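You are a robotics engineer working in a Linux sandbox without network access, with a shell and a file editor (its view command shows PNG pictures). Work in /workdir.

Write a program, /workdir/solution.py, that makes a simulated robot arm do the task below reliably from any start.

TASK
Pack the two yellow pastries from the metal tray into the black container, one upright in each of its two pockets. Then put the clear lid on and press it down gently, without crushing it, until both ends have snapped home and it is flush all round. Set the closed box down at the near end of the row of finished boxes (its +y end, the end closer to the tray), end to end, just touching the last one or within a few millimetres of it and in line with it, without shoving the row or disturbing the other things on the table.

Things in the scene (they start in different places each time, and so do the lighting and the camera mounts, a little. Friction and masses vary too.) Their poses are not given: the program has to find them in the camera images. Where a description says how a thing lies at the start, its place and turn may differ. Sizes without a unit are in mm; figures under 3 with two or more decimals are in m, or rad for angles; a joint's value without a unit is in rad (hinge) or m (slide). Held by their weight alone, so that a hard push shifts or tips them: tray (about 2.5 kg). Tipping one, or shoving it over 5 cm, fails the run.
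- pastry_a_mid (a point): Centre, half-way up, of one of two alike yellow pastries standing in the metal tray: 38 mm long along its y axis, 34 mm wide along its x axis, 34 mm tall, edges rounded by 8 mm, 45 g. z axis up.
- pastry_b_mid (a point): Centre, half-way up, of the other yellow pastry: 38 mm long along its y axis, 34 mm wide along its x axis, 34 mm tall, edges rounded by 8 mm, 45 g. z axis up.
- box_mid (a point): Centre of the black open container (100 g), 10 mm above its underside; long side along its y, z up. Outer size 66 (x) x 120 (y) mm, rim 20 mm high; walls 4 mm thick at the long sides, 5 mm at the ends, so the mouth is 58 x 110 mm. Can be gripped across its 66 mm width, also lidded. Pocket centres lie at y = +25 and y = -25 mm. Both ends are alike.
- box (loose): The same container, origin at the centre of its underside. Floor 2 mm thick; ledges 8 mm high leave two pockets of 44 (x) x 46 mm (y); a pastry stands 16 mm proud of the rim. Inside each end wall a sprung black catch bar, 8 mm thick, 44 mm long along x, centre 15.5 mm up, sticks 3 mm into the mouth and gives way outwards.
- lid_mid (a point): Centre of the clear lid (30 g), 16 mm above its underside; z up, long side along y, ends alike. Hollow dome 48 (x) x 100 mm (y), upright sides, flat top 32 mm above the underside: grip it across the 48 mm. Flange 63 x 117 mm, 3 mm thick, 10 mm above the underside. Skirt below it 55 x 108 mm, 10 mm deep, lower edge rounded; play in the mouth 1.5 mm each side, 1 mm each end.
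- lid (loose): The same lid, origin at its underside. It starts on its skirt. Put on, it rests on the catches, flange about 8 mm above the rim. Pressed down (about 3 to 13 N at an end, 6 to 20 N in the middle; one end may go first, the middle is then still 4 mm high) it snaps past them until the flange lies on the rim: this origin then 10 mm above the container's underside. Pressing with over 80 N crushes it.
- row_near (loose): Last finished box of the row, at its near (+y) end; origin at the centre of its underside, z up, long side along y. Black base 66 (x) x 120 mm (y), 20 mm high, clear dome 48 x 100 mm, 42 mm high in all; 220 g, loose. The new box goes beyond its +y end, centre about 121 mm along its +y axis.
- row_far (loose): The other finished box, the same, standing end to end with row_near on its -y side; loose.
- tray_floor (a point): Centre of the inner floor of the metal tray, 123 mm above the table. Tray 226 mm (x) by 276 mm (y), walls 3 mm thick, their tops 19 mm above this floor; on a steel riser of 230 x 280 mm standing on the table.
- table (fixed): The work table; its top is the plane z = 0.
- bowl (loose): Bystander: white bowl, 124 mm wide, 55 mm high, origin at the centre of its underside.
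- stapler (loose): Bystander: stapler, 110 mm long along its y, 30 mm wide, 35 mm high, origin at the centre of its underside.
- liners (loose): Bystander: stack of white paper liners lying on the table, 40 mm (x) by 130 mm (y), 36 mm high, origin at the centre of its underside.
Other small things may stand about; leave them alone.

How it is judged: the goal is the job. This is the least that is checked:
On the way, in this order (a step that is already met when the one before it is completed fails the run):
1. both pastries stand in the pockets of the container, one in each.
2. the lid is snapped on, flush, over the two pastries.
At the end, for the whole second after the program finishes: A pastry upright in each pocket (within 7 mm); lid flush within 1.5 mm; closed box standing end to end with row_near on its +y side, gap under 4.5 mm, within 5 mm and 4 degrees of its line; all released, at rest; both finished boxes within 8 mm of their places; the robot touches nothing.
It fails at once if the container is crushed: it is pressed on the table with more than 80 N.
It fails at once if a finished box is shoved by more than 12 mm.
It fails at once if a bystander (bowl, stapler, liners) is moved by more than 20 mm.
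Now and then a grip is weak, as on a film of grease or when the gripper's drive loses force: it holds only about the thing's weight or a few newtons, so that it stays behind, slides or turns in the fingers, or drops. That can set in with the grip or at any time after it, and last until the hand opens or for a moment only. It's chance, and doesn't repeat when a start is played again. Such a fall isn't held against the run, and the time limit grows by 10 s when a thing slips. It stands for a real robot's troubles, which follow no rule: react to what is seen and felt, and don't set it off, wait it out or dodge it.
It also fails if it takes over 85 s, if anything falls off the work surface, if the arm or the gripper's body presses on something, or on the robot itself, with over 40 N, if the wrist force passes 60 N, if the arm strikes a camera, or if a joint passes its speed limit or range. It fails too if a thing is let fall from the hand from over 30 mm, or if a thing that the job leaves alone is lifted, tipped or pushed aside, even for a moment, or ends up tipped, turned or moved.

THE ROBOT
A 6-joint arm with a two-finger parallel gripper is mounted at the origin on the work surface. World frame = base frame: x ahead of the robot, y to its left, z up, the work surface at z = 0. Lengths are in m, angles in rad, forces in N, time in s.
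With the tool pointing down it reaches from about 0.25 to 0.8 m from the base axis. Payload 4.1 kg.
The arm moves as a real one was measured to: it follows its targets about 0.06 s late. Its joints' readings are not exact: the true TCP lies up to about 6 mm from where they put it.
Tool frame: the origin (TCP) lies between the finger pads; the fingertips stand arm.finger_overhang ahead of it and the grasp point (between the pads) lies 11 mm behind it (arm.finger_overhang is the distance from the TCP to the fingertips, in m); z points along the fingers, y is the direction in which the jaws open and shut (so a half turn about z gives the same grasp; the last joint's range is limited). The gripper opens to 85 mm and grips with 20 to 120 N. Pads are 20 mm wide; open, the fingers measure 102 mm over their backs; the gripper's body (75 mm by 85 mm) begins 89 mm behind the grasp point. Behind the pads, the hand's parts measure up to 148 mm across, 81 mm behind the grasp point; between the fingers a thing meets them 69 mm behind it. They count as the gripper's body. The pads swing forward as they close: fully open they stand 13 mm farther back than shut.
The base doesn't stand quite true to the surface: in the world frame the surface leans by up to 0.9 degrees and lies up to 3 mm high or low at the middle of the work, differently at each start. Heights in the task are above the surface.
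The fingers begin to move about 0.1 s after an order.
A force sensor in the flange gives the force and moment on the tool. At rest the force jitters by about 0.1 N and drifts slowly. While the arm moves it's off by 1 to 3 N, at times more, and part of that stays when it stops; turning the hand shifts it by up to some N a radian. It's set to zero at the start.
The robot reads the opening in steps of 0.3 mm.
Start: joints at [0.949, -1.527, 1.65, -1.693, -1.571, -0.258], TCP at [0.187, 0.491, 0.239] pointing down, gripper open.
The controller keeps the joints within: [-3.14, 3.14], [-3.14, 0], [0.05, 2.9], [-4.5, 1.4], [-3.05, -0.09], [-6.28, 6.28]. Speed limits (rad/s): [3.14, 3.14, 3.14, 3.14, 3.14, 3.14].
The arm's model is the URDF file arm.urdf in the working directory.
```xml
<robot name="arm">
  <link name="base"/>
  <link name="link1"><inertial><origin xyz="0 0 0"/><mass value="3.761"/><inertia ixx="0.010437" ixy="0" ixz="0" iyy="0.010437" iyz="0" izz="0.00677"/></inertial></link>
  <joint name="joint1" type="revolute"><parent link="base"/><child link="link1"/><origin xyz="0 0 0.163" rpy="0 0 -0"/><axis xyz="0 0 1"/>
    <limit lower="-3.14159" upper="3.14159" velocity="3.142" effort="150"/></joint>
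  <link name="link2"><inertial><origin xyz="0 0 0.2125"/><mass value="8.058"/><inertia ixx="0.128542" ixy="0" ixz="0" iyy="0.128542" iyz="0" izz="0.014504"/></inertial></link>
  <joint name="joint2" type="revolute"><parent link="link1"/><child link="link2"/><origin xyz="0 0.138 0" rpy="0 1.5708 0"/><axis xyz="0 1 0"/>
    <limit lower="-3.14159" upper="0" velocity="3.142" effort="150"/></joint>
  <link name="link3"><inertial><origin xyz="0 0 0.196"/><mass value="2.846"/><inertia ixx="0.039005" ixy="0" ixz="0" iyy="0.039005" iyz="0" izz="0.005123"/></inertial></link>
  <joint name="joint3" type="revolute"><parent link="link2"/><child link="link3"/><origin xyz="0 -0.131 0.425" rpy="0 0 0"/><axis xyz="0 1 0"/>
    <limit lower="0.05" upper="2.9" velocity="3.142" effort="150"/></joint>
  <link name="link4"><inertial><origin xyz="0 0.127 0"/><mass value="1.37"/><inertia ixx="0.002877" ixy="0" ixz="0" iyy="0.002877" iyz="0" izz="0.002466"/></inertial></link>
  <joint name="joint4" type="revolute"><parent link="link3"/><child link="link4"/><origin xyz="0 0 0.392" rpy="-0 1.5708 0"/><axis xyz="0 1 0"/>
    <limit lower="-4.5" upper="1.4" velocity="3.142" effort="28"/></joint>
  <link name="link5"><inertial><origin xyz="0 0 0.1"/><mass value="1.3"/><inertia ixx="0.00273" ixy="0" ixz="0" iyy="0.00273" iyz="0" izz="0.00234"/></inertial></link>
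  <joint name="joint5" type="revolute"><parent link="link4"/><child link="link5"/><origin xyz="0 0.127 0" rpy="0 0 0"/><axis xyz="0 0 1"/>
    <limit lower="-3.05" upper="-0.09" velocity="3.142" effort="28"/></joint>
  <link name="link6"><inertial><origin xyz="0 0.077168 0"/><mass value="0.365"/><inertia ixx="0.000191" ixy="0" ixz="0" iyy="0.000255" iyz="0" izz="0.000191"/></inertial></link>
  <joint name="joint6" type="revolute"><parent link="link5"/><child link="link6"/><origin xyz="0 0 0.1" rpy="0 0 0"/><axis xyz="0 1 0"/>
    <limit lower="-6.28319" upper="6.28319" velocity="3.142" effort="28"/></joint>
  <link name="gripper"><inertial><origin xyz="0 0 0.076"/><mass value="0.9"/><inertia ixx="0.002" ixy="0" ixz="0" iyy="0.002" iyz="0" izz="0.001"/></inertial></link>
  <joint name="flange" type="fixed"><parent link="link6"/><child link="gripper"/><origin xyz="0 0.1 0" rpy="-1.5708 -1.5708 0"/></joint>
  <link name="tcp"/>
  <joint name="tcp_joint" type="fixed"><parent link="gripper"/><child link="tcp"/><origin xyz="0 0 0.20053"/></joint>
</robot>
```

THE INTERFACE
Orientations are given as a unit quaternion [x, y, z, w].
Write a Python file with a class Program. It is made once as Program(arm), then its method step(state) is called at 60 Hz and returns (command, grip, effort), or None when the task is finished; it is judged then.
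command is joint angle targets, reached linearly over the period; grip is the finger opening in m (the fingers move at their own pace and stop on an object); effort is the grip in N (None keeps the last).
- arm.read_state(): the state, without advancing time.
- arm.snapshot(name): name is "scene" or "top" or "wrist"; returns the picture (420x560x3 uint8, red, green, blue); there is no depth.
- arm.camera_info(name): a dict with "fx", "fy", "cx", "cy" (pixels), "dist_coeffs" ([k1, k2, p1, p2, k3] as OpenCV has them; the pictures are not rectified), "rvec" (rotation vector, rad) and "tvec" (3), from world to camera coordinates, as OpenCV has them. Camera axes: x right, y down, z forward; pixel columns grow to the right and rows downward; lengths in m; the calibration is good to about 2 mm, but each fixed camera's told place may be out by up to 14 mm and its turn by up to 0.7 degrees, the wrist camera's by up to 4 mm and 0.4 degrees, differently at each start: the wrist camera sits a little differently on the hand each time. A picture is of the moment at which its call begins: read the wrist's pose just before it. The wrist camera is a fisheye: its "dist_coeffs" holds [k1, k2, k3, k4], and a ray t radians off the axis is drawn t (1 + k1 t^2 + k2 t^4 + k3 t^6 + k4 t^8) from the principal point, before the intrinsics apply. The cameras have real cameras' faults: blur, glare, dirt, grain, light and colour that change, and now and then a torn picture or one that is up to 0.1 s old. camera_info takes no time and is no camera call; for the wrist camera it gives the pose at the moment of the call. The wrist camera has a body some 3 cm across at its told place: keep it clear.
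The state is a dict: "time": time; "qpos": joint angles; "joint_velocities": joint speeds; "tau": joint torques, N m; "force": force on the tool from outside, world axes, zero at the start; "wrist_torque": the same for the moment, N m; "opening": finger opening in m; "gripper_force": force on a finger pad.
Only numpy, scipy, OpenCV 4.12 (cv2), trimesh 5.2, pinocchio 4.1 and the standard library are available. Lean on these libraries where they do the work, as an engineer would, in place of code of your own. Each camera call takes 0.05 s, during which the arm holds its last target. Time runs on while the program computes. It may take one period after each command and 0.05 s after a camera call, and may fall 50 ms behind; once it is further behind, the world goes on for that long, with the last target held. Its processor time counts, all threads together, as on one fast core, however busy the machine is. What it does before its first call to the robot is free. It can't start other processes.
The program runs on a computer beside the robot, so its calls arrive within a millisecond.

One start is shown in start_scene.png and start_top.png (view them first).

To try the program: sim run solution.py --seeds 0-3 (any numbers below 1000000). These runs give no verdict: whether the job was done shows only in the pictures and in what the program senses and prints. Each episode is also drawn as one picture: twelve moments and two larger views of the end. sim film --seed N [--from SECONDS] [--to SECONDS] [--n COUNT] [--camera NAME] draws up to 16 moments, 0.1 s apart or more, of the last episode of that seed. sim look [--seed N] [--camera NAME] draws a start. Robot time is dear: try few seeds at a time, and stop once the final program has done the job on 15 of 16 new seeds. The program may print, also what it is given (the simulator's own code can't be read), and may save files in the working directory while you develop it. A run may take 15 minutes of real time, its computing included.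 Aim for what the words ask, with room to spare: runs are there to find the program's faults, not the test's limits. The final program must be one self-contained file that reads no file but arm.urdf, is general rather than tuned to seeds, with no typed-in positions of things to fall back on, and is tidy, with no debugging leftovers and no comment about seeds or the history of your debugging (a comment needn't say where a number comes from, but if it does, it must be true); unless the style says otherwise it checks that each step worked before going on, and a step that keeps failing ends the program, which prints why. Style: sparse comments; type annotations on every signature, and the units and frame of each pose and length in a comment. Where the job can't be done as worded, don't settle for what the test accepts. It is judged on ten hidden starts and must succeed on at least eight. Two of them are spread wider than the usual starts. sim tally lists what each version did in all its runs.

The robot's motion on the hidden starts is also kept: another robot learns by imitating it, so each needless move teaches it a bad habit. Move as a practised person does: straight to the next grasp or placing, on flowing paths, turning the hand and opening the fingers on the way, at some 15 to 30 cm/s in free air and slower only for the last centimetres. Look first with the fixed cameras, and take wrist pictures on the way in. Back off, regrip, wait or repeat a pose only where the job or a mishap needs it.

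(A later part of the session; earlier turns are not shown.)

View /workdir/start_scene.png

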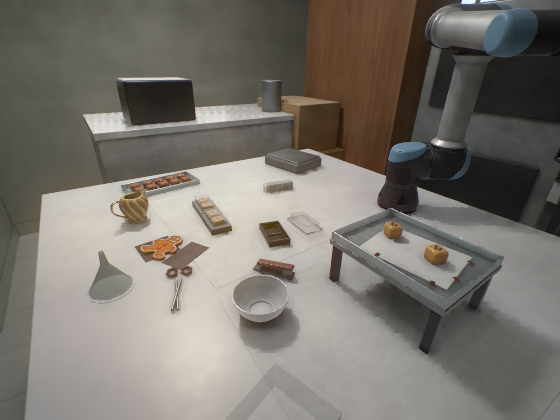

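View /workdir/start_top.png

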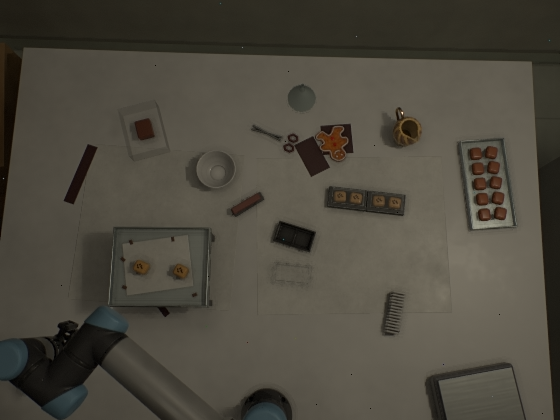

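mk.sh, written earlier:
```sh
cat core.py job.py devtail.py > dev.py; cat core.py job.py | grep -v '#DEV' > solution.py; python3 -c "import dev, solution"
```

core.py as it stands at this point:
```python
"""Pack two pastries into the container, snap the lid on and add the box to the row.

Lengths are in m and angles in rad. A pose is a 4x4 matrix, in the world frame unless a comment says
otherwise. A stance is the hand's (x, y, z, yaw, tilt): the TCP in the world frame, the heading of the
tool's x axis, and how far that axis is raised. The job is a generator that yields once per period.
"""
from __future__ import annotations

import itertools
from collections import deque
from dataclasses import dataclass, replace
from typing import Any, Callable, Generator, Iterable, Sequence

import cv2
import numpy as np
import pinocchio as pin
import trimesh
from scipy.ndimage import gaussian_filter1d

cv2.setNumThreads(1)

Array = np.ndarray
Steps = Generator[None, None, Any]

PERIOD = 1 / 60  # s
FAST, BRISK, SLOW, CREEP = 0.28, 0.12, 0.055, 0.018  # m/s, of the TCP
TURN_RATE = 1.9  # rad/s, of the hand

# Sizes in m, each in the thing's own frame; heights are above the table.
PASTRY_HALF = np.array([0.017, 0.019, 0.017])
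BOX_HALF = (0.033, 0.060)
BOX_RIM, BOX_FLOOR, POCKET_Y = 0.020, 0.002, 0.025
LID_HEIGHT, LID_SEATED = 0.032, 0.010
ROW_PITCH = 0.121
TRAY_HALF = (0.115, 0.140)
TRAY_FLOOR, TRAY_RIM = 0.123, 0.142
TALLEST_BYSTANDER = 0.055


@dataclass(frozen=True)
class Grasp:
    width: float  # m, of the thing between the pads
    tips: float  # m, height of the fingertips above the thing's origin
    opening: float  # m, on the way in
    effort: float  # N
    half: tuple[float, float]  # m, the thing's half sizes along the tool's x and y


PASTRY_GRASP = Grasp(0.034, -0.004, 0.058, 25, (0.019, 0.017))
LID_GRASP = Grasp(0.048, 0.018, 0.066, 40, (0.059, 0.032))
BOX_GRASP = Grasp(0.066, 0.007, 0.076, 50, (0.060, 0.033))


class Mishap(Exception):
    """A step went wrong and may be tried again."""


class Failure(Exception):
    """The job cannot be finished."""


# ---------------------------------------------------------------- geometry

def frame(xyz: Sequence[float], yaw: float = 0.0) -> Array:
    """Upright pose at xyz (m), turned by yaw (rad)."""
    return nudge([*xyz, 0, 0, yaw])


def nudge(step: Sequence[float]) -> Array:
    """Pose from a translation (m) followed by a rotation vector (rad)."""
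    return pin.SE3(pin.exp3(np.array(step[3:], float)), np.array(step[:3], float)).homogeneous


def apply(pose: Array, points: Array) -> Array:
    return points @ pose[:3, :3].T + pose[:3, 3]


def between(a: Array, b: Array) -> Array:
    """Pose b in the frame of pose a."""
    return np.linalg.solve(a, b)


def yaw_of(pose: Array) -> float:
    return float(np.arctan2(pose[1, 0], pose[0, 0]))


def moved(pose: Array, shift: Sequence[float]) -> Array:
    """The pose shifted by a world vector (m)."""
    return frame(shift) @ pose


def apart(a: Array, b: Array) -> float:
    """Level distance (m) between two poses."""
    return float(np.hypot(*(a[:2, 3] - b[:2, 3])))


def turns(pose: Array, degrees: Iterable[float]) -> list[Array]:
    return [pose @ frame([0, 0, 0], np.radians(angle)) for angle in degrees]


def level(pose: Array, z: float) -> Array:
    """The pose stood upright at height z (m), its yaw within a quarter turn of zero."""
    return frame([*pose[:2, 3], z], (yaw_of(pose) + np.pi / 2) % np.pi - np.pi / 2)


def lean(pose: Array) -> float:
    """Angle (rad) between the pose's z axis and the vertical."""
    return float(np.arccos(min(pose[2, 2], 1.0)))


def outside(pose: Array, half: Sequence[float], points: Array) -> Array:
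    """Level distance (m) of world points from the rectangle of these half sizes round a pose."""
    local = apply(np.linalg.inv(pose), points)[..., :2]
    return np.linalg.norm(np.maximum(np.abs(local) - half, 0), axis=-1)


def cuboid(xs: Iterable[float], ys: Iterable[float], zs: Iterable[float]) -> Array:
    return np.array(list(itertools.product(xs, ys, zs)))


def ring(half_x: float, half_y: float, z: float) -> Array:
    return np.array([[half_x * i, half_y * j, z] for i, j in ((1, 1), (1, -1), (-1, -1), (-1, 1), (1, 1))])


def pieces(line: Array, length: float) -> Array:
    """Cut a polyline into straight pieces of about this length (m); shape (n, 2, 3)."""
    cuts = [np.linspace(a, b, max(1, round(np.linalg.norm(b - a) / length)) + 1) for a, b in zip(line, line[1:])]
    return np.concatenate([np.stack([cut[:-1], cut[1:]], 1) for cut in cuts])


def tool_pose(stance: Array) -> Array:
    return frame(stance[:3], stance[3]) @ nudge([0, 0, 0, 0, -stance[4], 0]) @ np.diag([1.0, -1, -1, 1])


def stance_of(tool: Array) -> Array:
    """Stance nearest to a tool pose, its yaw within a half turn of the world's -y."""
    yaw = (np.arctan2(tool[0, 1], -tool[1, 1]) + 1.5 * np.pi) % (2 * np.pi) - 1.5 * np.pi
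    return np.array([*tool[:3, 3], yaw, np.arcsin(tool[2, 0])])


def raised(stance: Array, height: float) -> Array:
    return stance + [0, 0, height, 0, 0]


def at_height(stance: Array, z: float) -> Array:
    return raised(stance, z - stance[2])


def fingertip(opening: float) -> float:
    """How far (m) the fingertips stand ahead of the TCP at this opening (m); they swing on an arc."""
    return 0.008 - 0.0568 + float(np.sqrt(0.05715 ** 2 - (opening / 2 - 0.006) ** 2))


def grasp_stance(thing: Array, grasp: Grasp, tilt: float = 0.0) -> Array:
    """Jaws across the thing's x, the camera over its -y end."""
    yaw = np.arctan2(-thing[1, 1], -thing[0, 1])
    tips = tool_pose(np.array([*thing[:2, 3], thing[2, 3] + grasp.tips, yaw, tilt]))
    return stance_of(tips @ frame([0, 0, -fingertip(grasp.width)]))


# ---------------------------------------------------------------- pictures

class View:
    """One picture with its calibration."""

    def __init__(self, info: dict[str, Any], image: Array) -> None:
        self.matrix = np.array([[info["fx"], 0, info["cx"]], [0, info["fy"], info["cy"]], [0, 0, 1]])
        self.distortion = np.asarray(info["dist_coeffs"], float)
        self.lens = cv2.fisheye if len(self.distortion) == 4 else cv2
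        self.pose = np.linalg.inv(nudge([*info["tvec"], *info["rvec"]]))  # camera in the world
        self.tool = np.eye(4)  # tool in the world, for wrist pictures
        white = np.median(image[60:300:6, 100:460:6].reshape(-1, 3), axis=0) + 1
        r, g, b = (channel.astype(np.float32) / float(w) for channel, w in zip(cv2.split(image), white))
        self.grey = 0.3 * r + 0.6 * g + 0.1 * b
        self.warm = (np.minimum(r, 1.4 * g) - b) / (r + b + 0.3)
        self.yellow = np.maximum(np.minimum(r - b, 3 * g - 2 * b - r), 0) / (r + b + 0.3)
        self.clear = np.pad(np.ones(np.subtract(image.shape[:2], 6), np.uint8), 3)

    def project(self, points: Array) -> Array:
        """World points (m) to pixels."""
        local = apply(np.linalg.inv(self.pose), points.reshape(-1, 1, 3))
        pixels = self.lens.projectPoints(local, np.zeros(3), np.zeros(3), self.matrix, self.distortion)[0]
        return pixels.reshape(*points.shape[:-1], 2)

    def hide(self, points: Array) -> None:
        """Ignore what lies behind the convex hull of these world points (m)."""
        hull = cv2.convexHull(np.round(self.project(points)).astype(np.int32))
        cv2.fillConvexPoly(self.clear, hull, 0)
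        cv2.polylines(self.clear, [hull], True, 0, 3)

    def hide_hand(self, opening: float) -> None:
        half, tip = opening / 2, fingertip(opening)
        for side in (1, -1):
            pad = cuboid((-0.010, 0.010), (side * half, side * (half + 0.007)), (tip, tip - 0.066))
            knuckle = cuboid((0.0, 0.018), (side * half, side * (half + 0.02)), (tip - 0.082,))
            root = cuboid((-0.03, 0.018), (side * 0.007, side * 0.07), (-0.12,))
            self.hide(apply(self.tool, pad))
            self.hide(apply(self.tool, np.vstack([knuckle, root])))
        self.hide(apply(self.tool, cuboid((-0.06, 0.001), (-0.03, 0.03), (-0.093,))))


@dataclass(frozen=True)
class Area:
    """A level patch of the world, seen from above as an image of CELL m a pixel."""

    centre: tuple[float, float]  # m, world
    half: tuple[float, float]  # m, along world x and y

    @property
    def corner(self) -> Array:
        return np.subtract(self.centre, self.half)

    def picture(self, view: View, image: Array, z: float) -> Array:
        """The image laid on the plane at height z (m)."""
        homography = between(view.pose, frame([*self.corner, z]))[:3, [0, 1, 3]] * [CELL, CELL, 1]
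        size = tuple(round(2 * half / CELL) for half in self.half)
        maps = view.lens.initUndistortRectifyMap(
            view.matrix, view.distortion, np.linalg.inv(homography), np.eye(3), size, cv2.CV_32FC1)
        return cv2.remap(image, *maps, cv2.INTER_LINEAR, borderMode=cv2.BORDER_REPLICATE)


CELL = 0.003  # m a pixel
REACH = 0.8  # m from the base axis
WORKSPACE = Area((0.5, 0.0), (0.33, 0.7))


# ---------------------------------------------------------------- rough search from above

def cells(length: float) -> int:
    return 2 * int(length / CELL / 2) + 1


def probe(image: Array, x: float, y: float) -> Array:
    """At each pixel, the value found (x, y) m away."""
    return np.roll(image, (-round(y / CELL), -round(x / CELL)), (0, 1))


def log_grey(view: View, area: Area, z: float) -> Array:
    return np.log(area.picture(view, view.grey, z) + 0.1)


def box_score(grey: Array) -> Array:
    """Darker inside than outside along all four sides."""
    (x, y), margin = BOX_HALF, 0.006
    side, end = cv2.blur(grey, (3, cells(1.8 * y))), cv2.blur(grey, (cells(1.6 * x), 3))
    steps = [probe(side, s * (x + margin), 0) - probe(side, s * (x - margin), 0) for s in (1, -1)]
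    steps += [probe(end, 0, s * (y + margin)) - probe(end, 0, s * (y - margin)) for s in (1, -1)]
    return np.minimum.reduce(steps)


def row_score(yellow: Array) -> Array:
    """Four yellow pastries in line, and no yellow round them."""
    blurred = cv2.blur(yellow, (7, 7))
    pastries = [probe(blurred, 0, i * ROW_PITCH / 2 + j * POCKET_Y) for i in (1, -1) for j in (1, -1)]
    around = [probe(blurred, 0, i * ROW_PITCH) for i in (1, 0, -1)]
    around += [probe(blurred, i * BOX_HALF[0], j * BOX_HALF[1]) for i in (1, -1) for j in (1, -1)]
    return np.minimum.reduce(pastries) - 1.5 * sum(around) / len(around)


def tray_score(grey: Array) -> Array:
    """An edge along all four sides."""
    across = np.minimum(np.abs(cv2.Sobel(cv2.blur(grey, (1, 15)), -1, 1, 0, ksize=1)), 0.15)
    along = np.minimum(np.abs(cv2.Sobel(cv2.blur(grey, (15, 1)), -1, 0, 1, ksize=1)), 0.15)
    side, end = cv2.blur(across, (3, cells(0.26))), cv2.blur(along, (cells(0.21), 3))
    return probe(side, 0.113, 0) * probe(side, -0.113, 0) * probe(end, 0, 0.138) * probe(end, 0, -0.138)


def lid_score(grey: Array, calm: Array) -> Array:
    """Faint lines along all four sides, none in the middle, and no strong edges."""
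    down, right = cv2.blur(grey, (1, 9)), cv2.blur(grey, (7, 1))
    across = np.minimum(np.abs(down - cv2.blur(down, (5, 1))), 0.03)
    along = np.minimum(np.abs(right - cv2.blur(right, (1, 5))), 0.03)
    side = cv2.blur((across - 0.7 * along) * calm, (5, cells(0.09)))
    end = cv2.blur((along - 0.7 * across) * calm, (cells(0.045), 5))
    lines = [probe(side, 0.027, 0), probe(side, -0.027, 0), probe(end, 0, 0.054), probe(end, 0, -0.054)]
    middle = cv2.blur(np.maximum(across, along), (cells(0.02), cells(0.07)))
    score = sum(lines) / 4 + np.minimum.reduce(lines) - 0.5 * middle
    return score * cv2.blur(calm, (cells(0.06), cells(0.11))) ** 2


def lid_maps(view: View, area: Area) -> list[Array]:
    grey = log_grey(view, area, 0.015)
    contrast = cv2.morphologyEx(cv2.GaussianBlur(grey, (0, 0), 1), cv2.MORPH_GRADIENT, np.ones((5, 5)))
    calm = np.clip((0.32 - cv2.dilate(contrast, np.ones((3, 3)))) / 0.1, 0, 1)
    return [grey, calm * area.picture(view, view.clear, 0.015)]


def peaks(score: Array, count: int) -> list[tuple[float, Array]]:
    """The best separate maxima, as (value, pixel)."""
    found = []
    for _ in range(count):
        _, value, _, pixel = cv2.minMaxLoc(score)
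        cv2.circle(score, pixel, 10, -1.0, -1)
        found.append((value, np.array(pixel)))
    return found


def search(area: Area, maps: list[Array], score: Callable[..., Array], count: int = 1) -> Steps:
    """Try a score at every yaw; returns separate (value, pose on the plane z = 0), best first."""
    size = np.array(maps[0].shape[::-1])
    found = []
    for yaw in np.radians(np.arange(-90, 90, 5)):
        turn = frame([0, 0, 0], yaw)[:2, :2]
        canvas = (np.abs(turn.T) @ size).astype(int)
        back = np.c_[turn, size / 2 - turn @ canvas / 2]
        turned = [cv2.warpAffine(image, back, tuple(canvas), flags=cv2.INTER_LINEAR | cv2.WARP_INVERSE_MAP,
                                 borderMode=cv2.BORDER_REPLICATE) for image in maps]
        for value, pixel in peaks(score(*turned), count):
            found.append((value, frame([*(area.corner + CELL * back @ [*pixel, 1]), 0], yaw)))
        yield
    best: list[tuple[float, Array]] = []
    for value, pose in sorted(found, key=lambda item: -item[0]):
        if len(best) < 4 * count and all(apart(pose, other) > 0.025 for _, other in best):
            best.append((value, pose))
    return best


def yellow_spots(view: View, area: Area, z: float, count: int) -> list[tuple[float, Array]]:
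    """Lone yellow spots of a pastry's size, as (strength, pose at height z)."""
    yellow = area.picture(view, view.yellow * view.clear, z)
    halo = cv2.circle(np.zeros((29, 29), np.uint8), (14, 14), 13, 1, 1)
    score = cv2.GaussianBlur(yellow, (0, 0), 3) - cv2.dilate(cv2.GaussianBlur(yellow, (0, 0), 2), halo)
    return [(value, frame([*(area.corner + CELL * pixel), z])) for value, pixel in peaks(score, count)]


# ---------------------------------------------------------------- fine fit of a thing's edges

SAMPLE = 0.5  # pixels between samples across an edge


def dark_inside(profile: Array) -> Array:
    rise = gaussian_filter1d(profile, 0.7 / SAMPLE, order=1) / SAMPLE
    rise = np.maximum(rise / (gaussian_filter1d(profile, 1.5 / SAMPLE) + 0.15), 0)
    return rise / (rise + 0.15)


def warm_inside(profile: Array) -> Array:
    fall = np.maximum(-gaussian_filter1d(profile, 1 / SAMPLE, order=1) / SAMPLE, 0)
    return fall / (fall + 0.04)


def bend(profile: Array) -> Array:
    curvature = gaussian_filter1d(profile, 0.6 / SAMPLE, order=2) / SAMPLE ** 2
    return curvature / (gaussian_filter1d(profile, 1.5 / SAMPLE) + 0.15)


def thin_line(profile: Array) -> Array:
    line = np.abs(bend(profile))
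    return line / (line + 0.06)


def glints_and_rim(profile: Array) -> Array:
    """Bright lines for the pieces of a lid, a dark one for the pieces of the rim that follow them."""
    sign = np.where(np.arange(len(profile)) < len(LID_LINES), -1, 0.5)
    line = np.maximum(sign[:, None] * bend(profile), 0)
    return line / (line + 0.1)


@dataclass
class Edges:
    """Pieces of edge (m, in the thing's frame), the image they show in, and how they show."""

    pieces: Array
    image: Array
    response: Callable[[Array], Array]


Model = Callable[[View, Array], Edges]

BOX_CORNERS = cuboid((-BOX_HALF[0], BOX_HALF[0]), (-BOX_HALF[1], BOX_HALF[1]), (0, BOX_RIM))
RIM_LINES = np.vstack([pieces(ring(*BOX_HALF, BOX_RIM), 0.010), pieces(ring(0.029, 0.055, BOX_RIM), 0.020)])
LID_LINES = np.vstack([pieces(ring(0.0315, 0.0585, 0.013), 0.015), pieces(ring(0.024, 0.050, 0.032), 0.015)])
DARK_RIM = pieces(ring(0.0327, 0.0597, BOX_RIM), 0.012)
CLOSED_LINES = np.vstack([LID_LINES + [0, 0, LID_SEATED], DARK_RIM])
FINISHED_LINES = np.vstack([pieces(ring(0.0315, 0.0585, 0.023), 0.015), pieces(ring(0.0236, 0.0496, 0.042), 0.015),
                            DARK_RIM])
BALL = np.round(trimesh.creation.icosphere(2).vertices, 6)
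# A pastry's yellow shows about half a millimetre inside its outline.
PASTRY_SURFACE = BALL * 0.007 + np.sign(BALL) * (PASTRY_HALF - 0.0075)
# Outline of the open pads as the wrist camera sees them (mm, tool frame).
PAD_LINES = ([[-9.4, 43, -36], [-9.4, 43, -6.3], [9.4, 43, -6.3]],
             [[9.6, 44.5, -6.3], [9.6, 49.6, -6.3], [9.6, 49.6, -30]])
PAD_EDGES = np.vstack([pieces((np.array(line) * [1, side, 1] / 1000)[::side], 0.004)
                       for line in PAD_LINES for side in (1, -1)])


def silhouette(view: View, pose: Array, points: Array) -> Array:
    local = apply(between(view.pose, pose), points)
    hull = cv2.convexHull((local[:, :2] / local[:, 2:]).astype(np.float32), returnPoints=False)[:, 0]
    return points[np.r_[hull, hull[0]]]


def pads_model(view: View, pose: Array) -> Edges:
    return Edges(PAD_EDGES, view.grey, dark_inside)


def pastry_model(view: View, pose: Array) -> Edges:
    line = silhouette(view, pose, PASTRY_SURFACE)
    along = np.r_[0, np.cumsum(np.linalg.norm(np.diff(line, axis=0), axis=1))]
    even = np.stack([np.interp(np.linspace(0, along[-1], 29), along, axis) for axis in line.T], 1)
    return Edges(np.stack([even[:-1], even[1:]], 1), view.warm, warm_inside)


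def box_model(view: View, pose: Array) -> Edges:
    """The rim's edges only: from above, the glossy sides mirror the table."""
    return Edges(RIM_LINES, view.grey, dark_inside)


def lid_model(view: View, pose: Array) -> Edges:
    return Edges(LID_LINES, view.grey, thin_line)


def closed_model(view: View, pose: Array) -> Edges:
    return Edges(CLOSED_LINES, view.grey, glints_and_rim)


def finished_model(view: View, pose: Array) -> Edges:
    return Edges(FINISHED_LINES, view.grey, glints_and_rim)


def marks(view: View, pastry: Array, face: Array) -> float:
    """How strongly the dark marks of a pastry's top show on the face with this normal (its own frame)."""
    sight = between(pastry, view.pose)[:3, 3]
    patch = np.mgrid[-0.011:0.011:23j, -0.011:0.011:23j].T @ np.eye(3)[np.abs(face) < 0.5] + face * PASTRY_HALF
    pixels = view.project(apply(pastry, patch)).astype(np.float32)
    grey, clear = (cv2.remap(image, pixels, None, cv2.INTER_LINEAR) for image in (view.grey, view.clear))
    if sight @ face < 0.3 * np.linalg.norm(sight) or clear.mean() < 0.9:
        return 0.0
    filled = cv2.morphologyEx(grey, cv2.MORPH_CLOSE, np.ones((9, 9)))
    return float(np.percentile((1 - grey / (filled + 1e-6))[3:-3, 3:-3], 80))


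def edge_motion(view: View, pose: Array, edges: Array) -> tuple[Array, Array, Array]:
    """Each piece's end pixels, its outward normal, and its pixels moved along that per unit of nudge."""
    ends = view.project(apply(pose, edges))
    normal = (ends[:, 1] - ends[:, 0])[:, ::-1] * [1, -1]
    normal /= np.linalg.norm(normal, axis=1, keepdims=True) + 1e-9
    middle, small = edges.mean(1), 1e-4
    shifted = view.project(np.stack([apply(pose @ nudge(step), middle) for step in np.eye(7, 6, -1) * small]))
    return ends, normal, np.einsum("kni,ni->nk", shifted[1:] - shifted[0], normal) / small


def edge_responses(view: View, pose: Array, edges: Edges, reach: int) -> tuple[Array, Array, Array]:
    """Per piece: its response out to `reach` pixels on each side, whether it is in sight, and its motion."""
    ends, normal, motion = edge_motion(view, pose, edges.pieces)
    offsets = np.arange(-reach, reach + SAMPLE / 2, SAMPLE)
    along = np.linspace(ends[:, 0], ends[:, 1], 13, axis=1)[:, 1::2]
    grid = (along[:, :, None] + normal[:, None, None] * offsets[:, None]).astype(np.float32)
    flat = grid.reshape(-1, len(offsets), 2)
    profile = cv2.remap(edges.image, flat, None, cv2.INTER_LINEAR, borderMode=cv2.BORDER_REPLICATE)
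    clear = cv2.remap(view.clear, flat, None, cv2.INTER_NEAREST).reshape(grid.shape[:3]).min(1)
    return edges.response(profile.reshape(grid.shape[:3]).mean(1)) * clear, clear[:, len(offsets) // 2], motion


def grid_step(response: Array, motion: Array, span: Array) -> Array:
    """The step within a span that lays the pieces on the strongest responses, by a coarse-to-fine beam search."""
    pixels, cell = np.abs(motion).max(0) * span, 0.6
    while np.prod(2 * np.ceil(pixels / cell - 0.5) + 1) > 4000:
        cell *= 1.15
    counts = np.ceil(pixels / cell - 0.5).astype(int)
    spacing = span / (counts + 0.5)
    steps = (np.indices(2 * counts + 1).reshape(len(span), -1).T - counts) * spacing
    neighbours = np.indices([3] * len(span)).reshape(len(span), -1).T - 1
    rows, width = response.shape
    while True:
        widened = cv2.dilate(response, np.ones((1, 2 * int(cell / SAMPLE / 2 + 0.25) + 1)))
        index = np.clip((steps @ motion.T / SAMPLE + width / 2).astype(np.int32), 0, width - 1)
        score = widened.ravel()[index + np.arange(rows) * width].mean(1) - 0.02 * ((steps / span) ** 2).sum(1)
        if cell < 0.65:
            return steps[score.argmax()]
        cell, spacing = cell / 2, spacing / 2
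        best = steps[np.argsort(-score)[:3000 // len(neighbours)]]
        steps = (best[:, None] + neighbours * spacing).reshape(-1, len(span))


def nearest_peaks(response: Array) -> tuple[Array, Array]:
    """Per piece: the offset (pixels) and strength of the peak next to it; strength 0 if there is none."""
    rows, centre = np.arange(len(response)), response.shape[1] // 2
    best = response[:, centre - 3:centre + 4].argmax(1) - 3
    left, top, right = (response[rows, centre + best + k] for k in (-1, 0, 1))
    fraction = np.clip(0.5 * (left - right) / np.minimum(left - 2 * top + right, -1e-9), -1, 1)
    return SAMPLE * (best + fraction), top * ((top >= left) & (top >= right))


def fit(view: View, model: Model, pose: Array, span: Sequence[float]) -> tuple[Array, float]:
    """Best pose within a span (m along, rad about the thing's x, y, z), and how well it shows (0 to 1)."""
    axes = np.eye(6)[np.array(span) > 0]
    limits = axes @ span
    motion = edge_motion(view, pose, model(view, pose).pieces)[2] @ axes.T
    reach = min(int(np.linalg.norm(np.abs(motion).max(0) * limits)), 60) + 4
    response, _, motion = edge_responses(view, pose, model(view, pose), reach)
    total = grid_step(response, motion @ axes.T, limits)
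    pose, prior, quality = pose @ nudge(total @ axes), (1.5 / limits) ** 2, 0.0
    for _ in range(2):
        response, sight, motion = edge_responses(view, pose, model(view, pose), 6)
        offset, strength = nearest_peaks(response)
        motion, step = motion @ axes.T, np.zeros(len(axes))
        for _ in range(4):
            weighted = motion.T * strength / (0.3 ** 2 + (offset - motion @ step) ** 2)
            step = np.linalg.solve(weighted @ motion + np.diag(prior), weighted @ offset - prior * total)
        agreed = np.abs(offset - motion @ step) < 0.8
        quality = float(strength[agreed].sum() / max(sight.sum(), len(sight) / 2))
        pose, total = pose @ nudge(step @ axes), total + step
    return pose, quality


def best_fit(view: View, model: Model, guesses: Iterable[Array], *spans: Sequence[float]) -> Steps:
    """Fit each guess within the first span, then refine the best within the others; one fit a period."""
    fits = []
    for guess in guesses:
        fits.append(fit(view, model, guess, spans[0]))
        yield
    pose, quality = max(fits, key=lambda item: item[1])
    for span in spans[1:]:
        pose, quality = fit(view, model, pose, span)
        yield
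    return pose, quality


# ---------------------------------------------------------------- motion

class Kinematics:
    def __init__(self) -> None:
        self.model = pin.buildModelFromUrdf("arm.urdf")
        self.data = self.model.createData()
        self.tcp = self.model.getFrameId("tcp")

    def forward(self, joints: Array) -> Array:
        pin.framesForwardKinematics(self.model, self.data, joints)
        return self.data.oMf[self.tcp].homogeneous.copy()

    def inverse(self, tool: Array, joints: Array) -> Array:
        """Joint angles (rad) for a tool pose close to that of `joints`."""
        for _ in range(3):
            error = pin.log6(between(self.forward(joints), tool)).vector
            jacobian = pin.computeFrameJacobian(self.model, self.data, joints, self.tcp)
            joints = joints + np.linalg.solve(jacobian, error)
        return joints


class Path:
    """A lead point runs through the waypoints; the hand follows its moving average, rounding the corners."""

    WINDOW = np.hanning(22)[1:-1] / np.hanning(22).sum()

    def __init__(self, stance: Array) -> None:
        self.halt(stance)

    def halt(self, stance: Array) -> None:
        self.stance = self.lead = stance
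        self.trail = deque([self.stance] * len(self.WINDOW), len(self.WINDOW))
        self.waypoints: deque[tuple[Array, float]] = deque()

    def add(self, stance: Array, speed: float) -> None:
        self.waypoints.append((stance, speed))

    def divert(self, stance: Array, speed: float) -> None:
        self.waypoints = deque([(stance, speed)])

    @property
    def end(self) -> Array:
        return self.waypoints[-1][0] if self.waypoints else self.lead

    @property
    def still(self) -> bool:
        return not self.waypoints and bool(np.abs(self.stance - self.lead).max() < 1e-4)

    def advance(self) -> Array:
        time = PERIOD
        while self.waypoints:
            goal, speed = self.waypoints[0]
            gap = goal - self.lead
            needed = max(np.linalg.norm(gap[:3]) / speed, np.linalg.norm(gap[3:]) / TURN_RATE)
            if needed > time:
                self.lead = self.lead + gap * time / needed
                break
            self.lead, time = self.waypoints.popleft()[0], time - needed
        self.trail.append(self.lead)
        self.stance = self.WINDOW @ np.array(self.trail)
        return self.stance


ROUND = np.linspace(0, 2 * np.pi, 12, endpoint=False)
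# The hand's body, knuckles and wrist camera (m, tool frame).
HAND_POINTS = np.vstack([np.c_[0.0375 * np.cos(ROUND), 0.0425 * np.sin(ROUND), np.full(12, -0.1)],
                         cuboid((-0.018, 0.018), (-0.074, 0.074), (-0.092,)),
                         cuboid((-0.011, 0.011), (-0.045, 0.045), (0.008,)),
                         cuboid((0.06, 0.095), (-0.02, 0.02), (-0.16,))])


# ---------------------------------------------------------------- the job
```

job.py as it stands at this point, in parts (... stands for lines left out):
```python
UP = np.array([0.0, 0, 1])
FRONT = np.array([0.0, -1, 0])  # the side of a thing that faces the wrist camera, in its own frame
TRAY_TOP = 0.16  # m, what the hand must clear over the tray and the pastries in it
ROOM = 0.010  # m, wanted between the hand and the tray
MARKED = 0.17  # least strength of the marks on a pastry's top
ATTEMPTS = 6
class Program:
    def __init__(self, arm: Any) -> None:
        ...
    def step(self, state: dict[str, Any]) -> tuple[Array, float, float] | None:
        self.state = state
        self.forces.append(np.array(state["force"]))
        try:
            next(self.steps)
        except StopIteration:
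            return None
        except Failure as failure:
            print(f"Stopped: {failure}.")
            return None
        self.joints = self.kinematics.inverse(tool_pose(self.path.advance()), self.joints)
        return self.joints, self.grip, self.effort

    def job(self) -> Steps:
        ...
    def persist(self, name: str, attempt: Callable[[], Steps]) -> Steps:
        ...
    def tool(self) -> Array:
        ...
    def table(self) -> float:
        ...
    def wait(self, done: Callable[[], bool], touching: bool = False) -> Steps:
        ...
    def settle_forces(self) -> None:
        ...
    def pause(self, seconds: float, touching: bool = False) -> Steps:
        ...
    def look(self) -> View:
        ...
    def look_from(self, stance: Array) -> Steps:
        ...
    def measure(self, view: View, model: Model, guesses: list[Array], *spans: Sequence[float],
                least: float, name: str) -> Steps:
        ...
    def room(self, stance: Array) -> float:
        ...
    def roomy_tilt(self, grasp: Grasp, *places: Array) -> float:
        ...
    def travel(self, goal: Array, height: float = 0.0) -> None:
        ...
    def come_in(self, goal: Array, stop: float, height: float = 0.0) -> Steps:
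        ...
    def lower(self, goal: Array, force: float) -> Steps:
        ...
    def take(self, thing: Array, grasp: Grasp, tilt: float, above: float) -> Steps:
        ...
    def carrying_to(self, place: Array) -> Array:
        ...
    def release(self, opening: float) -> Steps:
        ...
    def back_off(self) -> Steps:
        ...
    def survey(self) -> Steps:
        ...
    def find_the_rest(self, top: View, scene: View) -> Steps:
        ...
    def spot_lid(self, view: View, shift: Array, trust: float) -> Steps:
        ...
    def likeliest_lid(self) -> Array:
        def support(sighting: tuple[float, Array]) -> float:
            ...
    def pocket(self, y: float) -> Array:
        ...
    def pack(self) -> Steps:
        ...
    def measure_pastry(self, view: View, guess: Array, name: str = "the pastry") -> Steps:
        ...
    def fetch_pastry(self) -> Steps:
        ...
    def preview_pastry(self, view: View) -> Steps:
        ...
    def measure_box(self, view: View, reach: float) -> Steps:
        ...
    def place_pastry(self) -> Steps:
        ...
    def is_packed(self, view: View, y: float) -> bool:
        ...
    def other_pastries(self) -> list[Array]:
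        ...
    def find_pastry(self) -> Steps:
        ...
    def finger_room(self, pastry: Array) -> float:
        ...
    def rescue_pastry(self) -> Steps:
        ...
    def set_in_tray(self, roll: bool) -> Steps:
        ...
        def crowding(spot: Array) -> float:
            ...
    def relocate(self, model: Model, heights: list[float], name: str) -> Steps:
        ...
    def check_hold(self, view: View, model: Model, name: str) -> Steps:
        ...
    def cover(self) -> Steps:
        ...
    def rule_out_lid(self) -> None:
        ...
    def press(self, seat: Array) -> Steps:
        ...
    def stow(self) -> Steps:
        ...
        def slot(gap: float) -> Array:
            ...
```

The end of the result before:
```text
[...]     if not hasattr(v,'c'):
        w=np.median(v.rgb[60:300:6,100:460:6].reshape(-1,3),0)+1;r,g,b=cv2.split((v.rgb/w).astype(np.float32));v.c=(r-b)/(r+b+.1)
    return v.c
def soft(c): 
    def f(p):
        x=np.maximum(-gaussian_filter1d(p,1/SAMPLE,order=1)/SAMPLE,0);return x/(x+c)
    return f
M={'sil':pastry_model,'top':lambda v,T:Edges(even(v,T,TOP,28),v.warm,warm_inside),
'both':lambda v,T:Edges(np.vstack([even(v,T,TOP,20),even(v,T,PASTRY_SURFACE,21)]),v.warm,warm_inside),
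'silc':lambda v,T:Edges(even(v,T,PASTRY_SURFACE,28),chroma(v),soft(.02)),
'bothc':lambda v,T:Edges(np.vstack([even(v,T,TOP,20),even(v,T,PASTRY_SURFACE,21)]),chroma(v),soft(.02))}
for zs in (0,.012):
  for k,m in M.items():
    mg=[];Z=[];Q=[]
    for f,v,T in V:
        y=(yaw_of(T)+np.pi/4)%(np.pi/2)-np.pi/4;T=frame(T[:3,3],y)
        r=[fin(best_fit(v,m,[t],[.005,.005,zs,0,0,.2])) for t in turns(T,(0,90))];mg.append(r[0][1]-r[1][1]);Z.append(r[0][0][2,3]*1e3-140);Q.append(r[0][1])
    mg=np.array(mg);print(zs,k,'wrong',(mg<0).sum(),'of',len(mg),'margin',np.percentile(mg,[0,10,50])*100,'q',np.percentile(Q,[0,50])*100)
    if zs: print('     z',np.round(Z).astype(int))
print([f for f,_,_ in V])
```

```bash
cd /workdir && cat > ed1.py <<'EOF'
import re
c=open('core.py').read(); j=open('job.py').read()
def R(s,a,b):
    assert s.count(a)==1,(s.count(a),a)
    return s.replace(a,b)
c=R(c,"TURN_RATE = 1.9  # rad/s, of the hand","TURN_RATE, TILT_RATE, JOINT_RATE = 1.8, 0.7, 2.6  # rad/s")
c=R(c,"needed = max(np.linalg.norm(gap[:3]) / speed, np.linalg.norm(gap[3:]) / TURN_RATE)",
 "needed = max(np.linalg.norm(gap[:3]) / speed, abs(gap[3]) / TURN_RATE + abs(gap[4]) / TILT_RATE)")
c=R(c,"LID_HEIGHT, LID_SEATED = 0.032, 0.010","LID_SEATED = 0.010")
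c=R(c,'''    line = silhouette(view, pose, PASTRY_SURFACE)
''','''    """The upper half only: the lower one is dim, or hidden in a pocket."""
    line = silhouette(view, pose, PASTRY_SURFACE[PASTRY_SURFACE[:, 2] > 0])
''')
c=R(c,'''def peaks(score''','''def free_space(view: View) -> Array:
    """Distance (m) from each cell of the workspace to the nearest strong edge."""
    grey = cv2.GaussianBlur(log_grey(view, WORKSPACE, 0.025), (0, 0), 0.7)
    plain = cv2.morphologyEx(grey, cv2.MORPH_GRADIENT, np.ones((3, 3))) < 0.13
    return CELL * cv2.distanceTransform(plain.astype(np.uint8), cv2.DIST_L2, 3)


def peaks(score''')
open('core.py','w').write(c)
j=R(j,'''        self.joints = self.kinematics.inverse(tool_pose(self.path.advance()), self.joints)
''','''        turn = self.kinematics.inverse(tool_pose(self.path.advance()), self.joints) - self.joints
        self.joints = self.joints + turn / max(np.abs(turn).max() / (JOINT_RATE * PERIOD), 1)
''')
open('job.py','w').write(j)
EOF
python3 ed1.py; sh mk.sh; cat t10.py; cat t4.py | head -30
cat > t15.py <<'EOF'
from t10 import *
ims=[]
for f in ['d_0','d_3','d_5','d_7','x_8','x_9']:
    t=read(f,'top')[0]; v=View(t[0],t[1]); d=free_space(v)
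    im=np.stack([WORKSPACE.picture(v,t[1][...,k].astype(np.float32),.025) for k in (2,1,0)],-1).astype(np.uint8).copy()
    im[d<.002]=(0,0,255); ims.append(im)
cv2.imwrite('m.png',cv2.resize(np.hstack(ims),None,fx=1.3,fy=1.3))
EOF
python3 t15.py
```

View /workdir/m.png

```text
from core import *
import core as S
from notes import read,load,grid
from t4 import fin
np.set_printoptions(precision=1,suppress=True,linewidth=200)
def reload(n,L):
    v=load(n);i=int(np.argmin([np.abs(K.forward(l[0]['qpos'])-v.tool).sum() for l in L]));v.clear=View(n[1],n[2]).clear;v.hide_hand(L[i][0]['opening']);return v
K=Kinematics()
if __name__=='__main__':
  ims=[]
  for f in ['d_0','d_1','d_2','d_3']:
    L=read(f,'log');N=read(f,'note')
    for n in N:
        if n[0] in('the container','box lid'):
            v=load(n);o=f'{f} {n[0]:14s}'
            for m in (rim_model,box_model):
                T,q=fin(best_fit(v,m,[n[9]],[.02,.02,0,0,0,.16],[.004,.004,.012,0,0,.03]));o+=f' | {T[:3,3]*1e3} {np.degrees(yaw_of(T)):.1f} {q:.2f}'
            print(o)
        if f=='d_0' and (n[0] in('hold','the lid') or n is N[4] or n is N[1]):
            v=reload(n,L);im=(255*(v.rgb[150:380,130:440,::-1]/255)**.6).astype(np.uint8);im[v.clear[150:380,130:440]==0,1]//=2;ims.append(cv2.resize(im,None,fx=2,fy=2))
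  grid(ims,3,'m.png')
  V=[]
  for f in ['d_0','d_1','d_2','d_3']:
    N=read(f,'note');z=[n for n in N if n[0]=='the box'][0][7][2,3]-.002*(f=='d_1')
    V+=[(load(n),level(n[7],z)) for n in N if n[0]=='the row']
  for v,T in V:
    T=fit(v,finished_model,T,[.003,.003,0,0,0,.02])[0];offs=np.arange(-6,6.1,.25);S.SAMPLE=.25
    for name,hx,hy,z in (('flange',.0315,.0585,.023),('dome',.024,.05,.042)):
        R=ring(hx,hy,z);o=[]
        for k in range(4):
            r,_,m=edge_responses(v,T,[Edges(pieces(R[k:k+2],.015),v.grey,bright_line)],offs);r=r.mean(0)[14:-14];o.append(offs[14:-14][r.argmax()]/np.abs(m[0,:2]).max()*1e3)
        print(name,np.array(o),end=' ')
    print();S.SAMPLE=.5
from core import *
import pickle
def fin(g):
    try:
        while 1: next(g)
    except StopIteration as e: return e.value
GT={0:(335,184),1:(345,175),2:(259,150),3:(432,164),4:(416,210),5:(245,218),6:(285,204),7:(440,212),8:(394,208),9:(325,191),10:(431,175),11:(448,225),12:(247,184),13:(297,207),14:(357,177)}
A=Area((.5,-.03),(.25,.4))
for s,(u,w) in GT.items() if __name__=="__main__" else []:
    d=pickle.load(open(f'data/p0_{s}.pkl','rb'));g=frame([.85-w*.002,.65-u*.002,0]);o=f'{s:2d}'
    for c in ['top','scene']:
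        v=View(d[c][0],np.mean(d[c][1][:2],0));r=fin(search(A,lid_maps(v,A),lid_score,2))
        o+=' | '+' '.join(f"{a*1e3:4.1f}{'*' if apart(p,g)<.05 else ' '}" for a,p in r[:6])
    print(o)
for s in (0,9,13) if __name__=="__main__" else []:
    for sh in pickle.load(open(f'data/p1_{s}.pkl','rb'))[0][1:9]:
        v=View(sh[2],sh[3]);v.tool=Kinematics().forward(sh[1]['qpos']);v.hide_hand(sh[1]['opening']);u,w=GT[s];g=frame([.85-w*.002,.65-u*.002,0])
        r=fin(search(A,lid_maps(v,A),lid_score,2))
        print(s,sh[0],' '.join(f"{a*1e3:4.1f}{'*' if apart(p,g)<.05 else ' '}({fit(v,lid_model,p,[.008,.008,0,0,0,.1])[1]:.2f})" for a,p in r[:4]))
```

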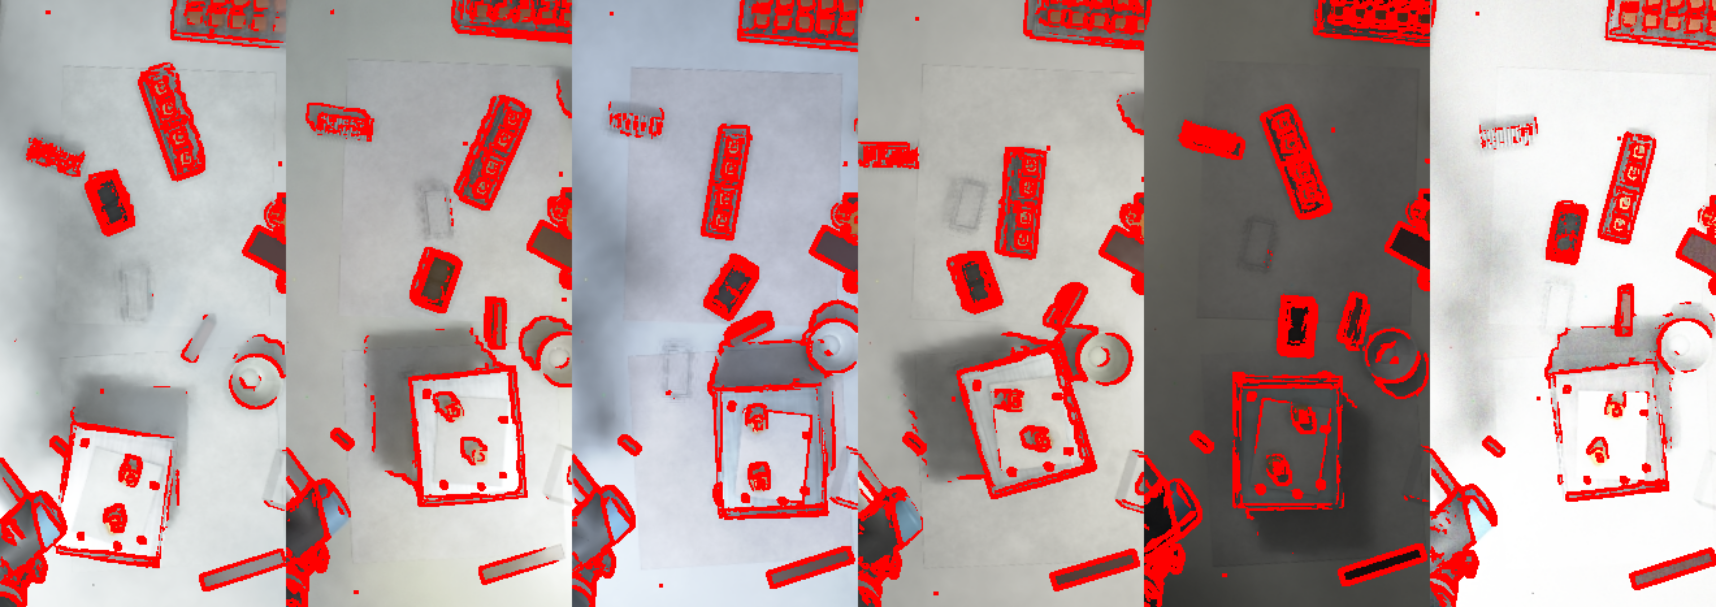

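```bash
cd /workdir && sed -i 's/np.ones((3, 3))) < 0.13/np.ones((3, 3))) < 0.11/' core.py && cat > t16.py <<'EOF'
from t10 import *
for f in [f'd_{i}' for i in range(8)]+['x_8','x_9','x_10']:
    L=read(f,'log')
    for n in read(f,'note'):
        if n[0]=='held':
            v=reload(n,L);T,q=fit(v,pastry_model,n[9],[0,0,.014,0,0,0]);T2,q2=fit(v,pastry_model,n[9],[.002,.002,.014,0,0,0])
            print(f,'held',between(n[9],T)[:3,3]*1e3,f'{q:.2f}',between(n[9],T2)[:3,3]*1e3,f'{q2:.2f}')
        if n[0].startswith('packed'):
            v=load(n);o=''
            for sp in ([.008,.008,0,0,0,.3],[.008,.008,.008,0,0,.3]):
              for t in turns(n[9],(0,90)):
                T,q=fit(v,pastry_model,t,sp);o+=f' | {between(n[9],T)[:3,3]*1e3} {q:.2f} m{marks(v,T,np.array([0,0,1.])):.2f}'
            print(f,'   packed',o)
EOF
python3 t16.py
```

```text
d_0 held [-0.   0.  -3.1] 0.20 [ 0.6 -1.7  2.3] 0.29
d_0    packed  | [ 0.3 -3.7  0. ] 0.29 m0.51 | [ 1.3 -3.9  0. ] 0.19 m0.50 | [ 1.  -8.3  9.4] 0.49 m0.51 | [ 0.8 -1.6 -4.8] 0.18 m0.51
d_0 held [ 0.   0.  -4.7] 0.33 [-0.5 -1.2 -2.6] 0.40
d_0    packed  | [0.6 2.8 0. ] 0.18 m0.53 | [0.7 1.2 0. ] 0.14 m0.51 | [ 0.3 -0.1  9.4] 0.32 m0.53 | [-0.1  2.6 -4.3] 0.17 m0.49
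d_0    packed  | [1.9 1.9 0. ] 0.33 m0.55 | [0.8 0.1 0. ] 0.32 m0.54 | [2.  1.6 1.5] 0.33 m0.55 | [-0.3  1.2 -4.6] 0.38 m0.55
d_1 held [ 0.   0.  -1.8] 0.22 [-2.3 -1.7  4.6] 0.37
d_1 held [ 0.  -0.  -3.1] 0.20 [-0.4 -2.2  4.4] 0.41
d_1 held [-0.   0.   0.3] 0.28 [-0.1  0.2 -5.1] 0.21
d_1    packed  | [1.3 3.1 0. ] 0.39 m0.63 | [ 3.4 -0.   0. ] 0.24 m0.57 | [1.4 2.8 2.6] 0.50 m0.58 | [ 2.8  6.1 -1.2] 0.22 m0.56
d_1 held [ 0.  -0.  -1.1] 0.45 [-0.5 -0.1 -0.9] 0.40
d_1    packed  | [0.6 1.  0. ] 0.29 m0.56 | [0.9 1.1 0. ] 0.15 m0.54 | [-0.3 -2.5  7.5] 0.35 m0.54 | [ 0.9  2.3 -0.1] 0.19 m0.53
d_2 held [-0.   0.  -1.6] 0.27 [ 1.  -1.   1.1] 0.23
d_2    packed  | [2.2 1.1 0. ] 0.29 m0.48 | [0.5 1.  0. ] 0.18 m0.48 | [ 1.4 -5.3 12.9] 0.51 m0.46 | [ 1.1  6.4 -8. ] 0.37 m0.46
d_2 held [ 0.  -0.  -0.7] 0.38 [ 1.2  0.9 -2.2] 0.42
d_2    packed  | [1.2 1.2 0. ] 0.34 m0.46 | [0.1 1.1 0. ] 0.16 m0.47 | [ 0.7 -3.9 10.2] 0.52 m0.47 | [ 0.1  3.9 -8.6] 0.27 m0.47
d_3 held [ 0.  -0.   0.6] 0.28 [ 0.6 -0.4 -1.7] 0.14
d_3    packed  | [-4.4  2.9  0. ] 0.28 m0.55 | [-3.7  4.6  0. ] 0.32 m0.52 | [-2.7 -4.8 15.9] 0.48 m0.56 | [-3.5  6.9 -4.7] 0.43 m0.54
d_3 held [-0.  -0.  -1.4] 0.37 [ 1.4  0.9 -2.9] 0.40
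d_3    packed  | [1.3 1.4 0. ] 0.25 m0.56 | [0.9 0.2 0. ] 0.20 m0.55 | [ 1.7 -3.   9.3] 0.36 m0.54 | [ 0.9  1.4 -2.2] 0.22 m0.57
d_4 held [ 0.  -0.  -0.9] 0.46 [ 0.7 -0.5  0.2] 0.42
d_4    packed  | [0.7 1.9 0. ] 0.39 m0.51 | [0.9 3.7 0. ] 0.18 m0.51 | [ 0.7  2.3 -0.7] 0.39 m0.53 | [ 0.9  3.7 -0.5] 0.20 m0.52
d_4 held [-0.  -0.  -1.4] 0.40 [ 0.3  0.2 -1.8] 0.40
d_4    packed  | [0.8 0.5 0. ] 0.28 m0.55 | [0.4 1.9 0. ] 0.26 m0.53 | [ 0.2 -2.9  7.6] 0.28 m0.52 | [ 0.1  4.1 -4. ] 0.30 m0.54
d_5 held [-0.  -0.  -1.4] 0.29 [ 1.3 -1.6  4.2] 0.34
d_5    packed  | [1.4 1.6 0. ] 0.30 m0.49 | [0.2 1.7 0. ] 0.22 m0.49 | [ 0.8 -3.1 10.2] 0.45 m0.50 | [ 0.3  2.9 -3.3] 0.28 m0.50
d_5 held [-0.  0.  0.] 0.37 [ 1.4  0.9 -1.5] 0.39
d_5    packed  | [-0.1  0.2  0. ] 0.26 m0.52 | [0.1 1.8 0. ] 0.21 m0.51 | [ 0.7 -5.  11.7] 0.43 m0.52 | [-0.2  4.4 -5.9] 0.35 m0.51
d_6 held [-0.  -0.  -2.2] 0.18 [ 0.5 -1.   0.9] 0.26
d_6    packed  | [0.4 1.5 0. ] 0.27 m0.51 | [1.5 2.4 0. ] 0.17 m0.50 | [ 0.8 -3.   9.3] 0.48 m0.48 | [ 0.6  5.6 -5.2] 0.31 m0.50
d_6 held [-0.  -0.  -0.7] 0.39 [ 1.1 -0.  -0.8] 0.39
d_6    packed  | [ 0.  -1.2  0. ] 0.20 m0.50 | [1.4 1.6 0. ] 0.20 m0.49 | [ 0.7 -2.7  9.2] 0.47 m0.48 | [ 0.3  4.9 -9.4] 0.27 m0.51
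d_7 held [-0.  -0.  -3.3] 0.19 [ 0.4  0.2 -3.8] 0.20
d_7    packed  | [0.6 1.8 0. ] 0.38 m0.51 | [2.2 3.3 0. ] 0.27 m0.48 | [ 1.1 -2.2  8.2] 0.48 m0.50 | [ 1.   4.7 -4.8] 0.22 m0.50
d_7 held [-0.  -0.  -0.4] 0.45 [ 0.6 -0.6  0.6] 0.41
d_7    packed  | [0.6 1.1 0. ] 0.32 m0.51 | [2.2 1.7 0. ] 0.17 m0.49 | [ 1.1 -2.9  7.9] 0.44 m0.51 | [ 1.1  6.1 -7.8] 0.19 m0.51
x_8    packed  | [-4.9 -0.4  0. ] 0.03 m0.20 | [-3.3 -1.3  0. ] 0.04 m0.18 | [-3.8  0.3  1.1] 0.03 m0.19 | [-3.  -1.3  0.9] 0.04 m0.18
x_8    packed  | [-1.9  0.6  0. ] 0.02 m0.20 | [-1.6  1.2  0. ] 0.02 m0.20 | [-0.9  0.2  1. ] 0.01 m0.14 | [-1.7 -0.8  0.3] 0.02 m0.19
x_8 held [-0.   0.  -8.4] 0.24 [-0.3  0.4 -8.8] 0.24
x_8    packed  | [-1.3 -2.2  0. ] 0.18 m0.52 | [ 1.1 -0.1  0. ] 0.32 m0.55 | [ 2.2 -3.2  2.4] 0.23 m0.53 | [ 0.1 -5.3 11.6] 0.38 m0.49
x_8    packed  | [-1.8 -2.5  0. ] 0.31 m0.58 | [ 0.  -0.6  0. ] 0.38 m0.60 | [-0.8 -7.6 12.7] 0.33 m0.55 | [ 0.3 -3.2  6.6] 0.43 m0.60
x_8 held [ 0.  -0.  -8.2] 0.31 [-0.4  0.  -8.2] 0.34
x_8    packed  | [0.9 1.7 0. ] 0.26 m0.57 | [-0.3  1.6  0. ] 0.25 m0.57 | [-0.  -4.3 11.8] 0.28 m0.55 | [-0.6  3.6 -4.2] 0.31 m0.55
x_10 held [-0. -0.  1.] 0.34 [-0.4  0.6  0.1] 0.36
x_10    packed  | [-0.9 -3.6  0. ] 0.26 m0.24 | [-3.  -5.3  0. ] 0.27 m0.24 | [-0.7 -2.7 -2.5] 0.24 m0.26 | [-3.  -5.1 -0.4] 0.27 m0.24
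```

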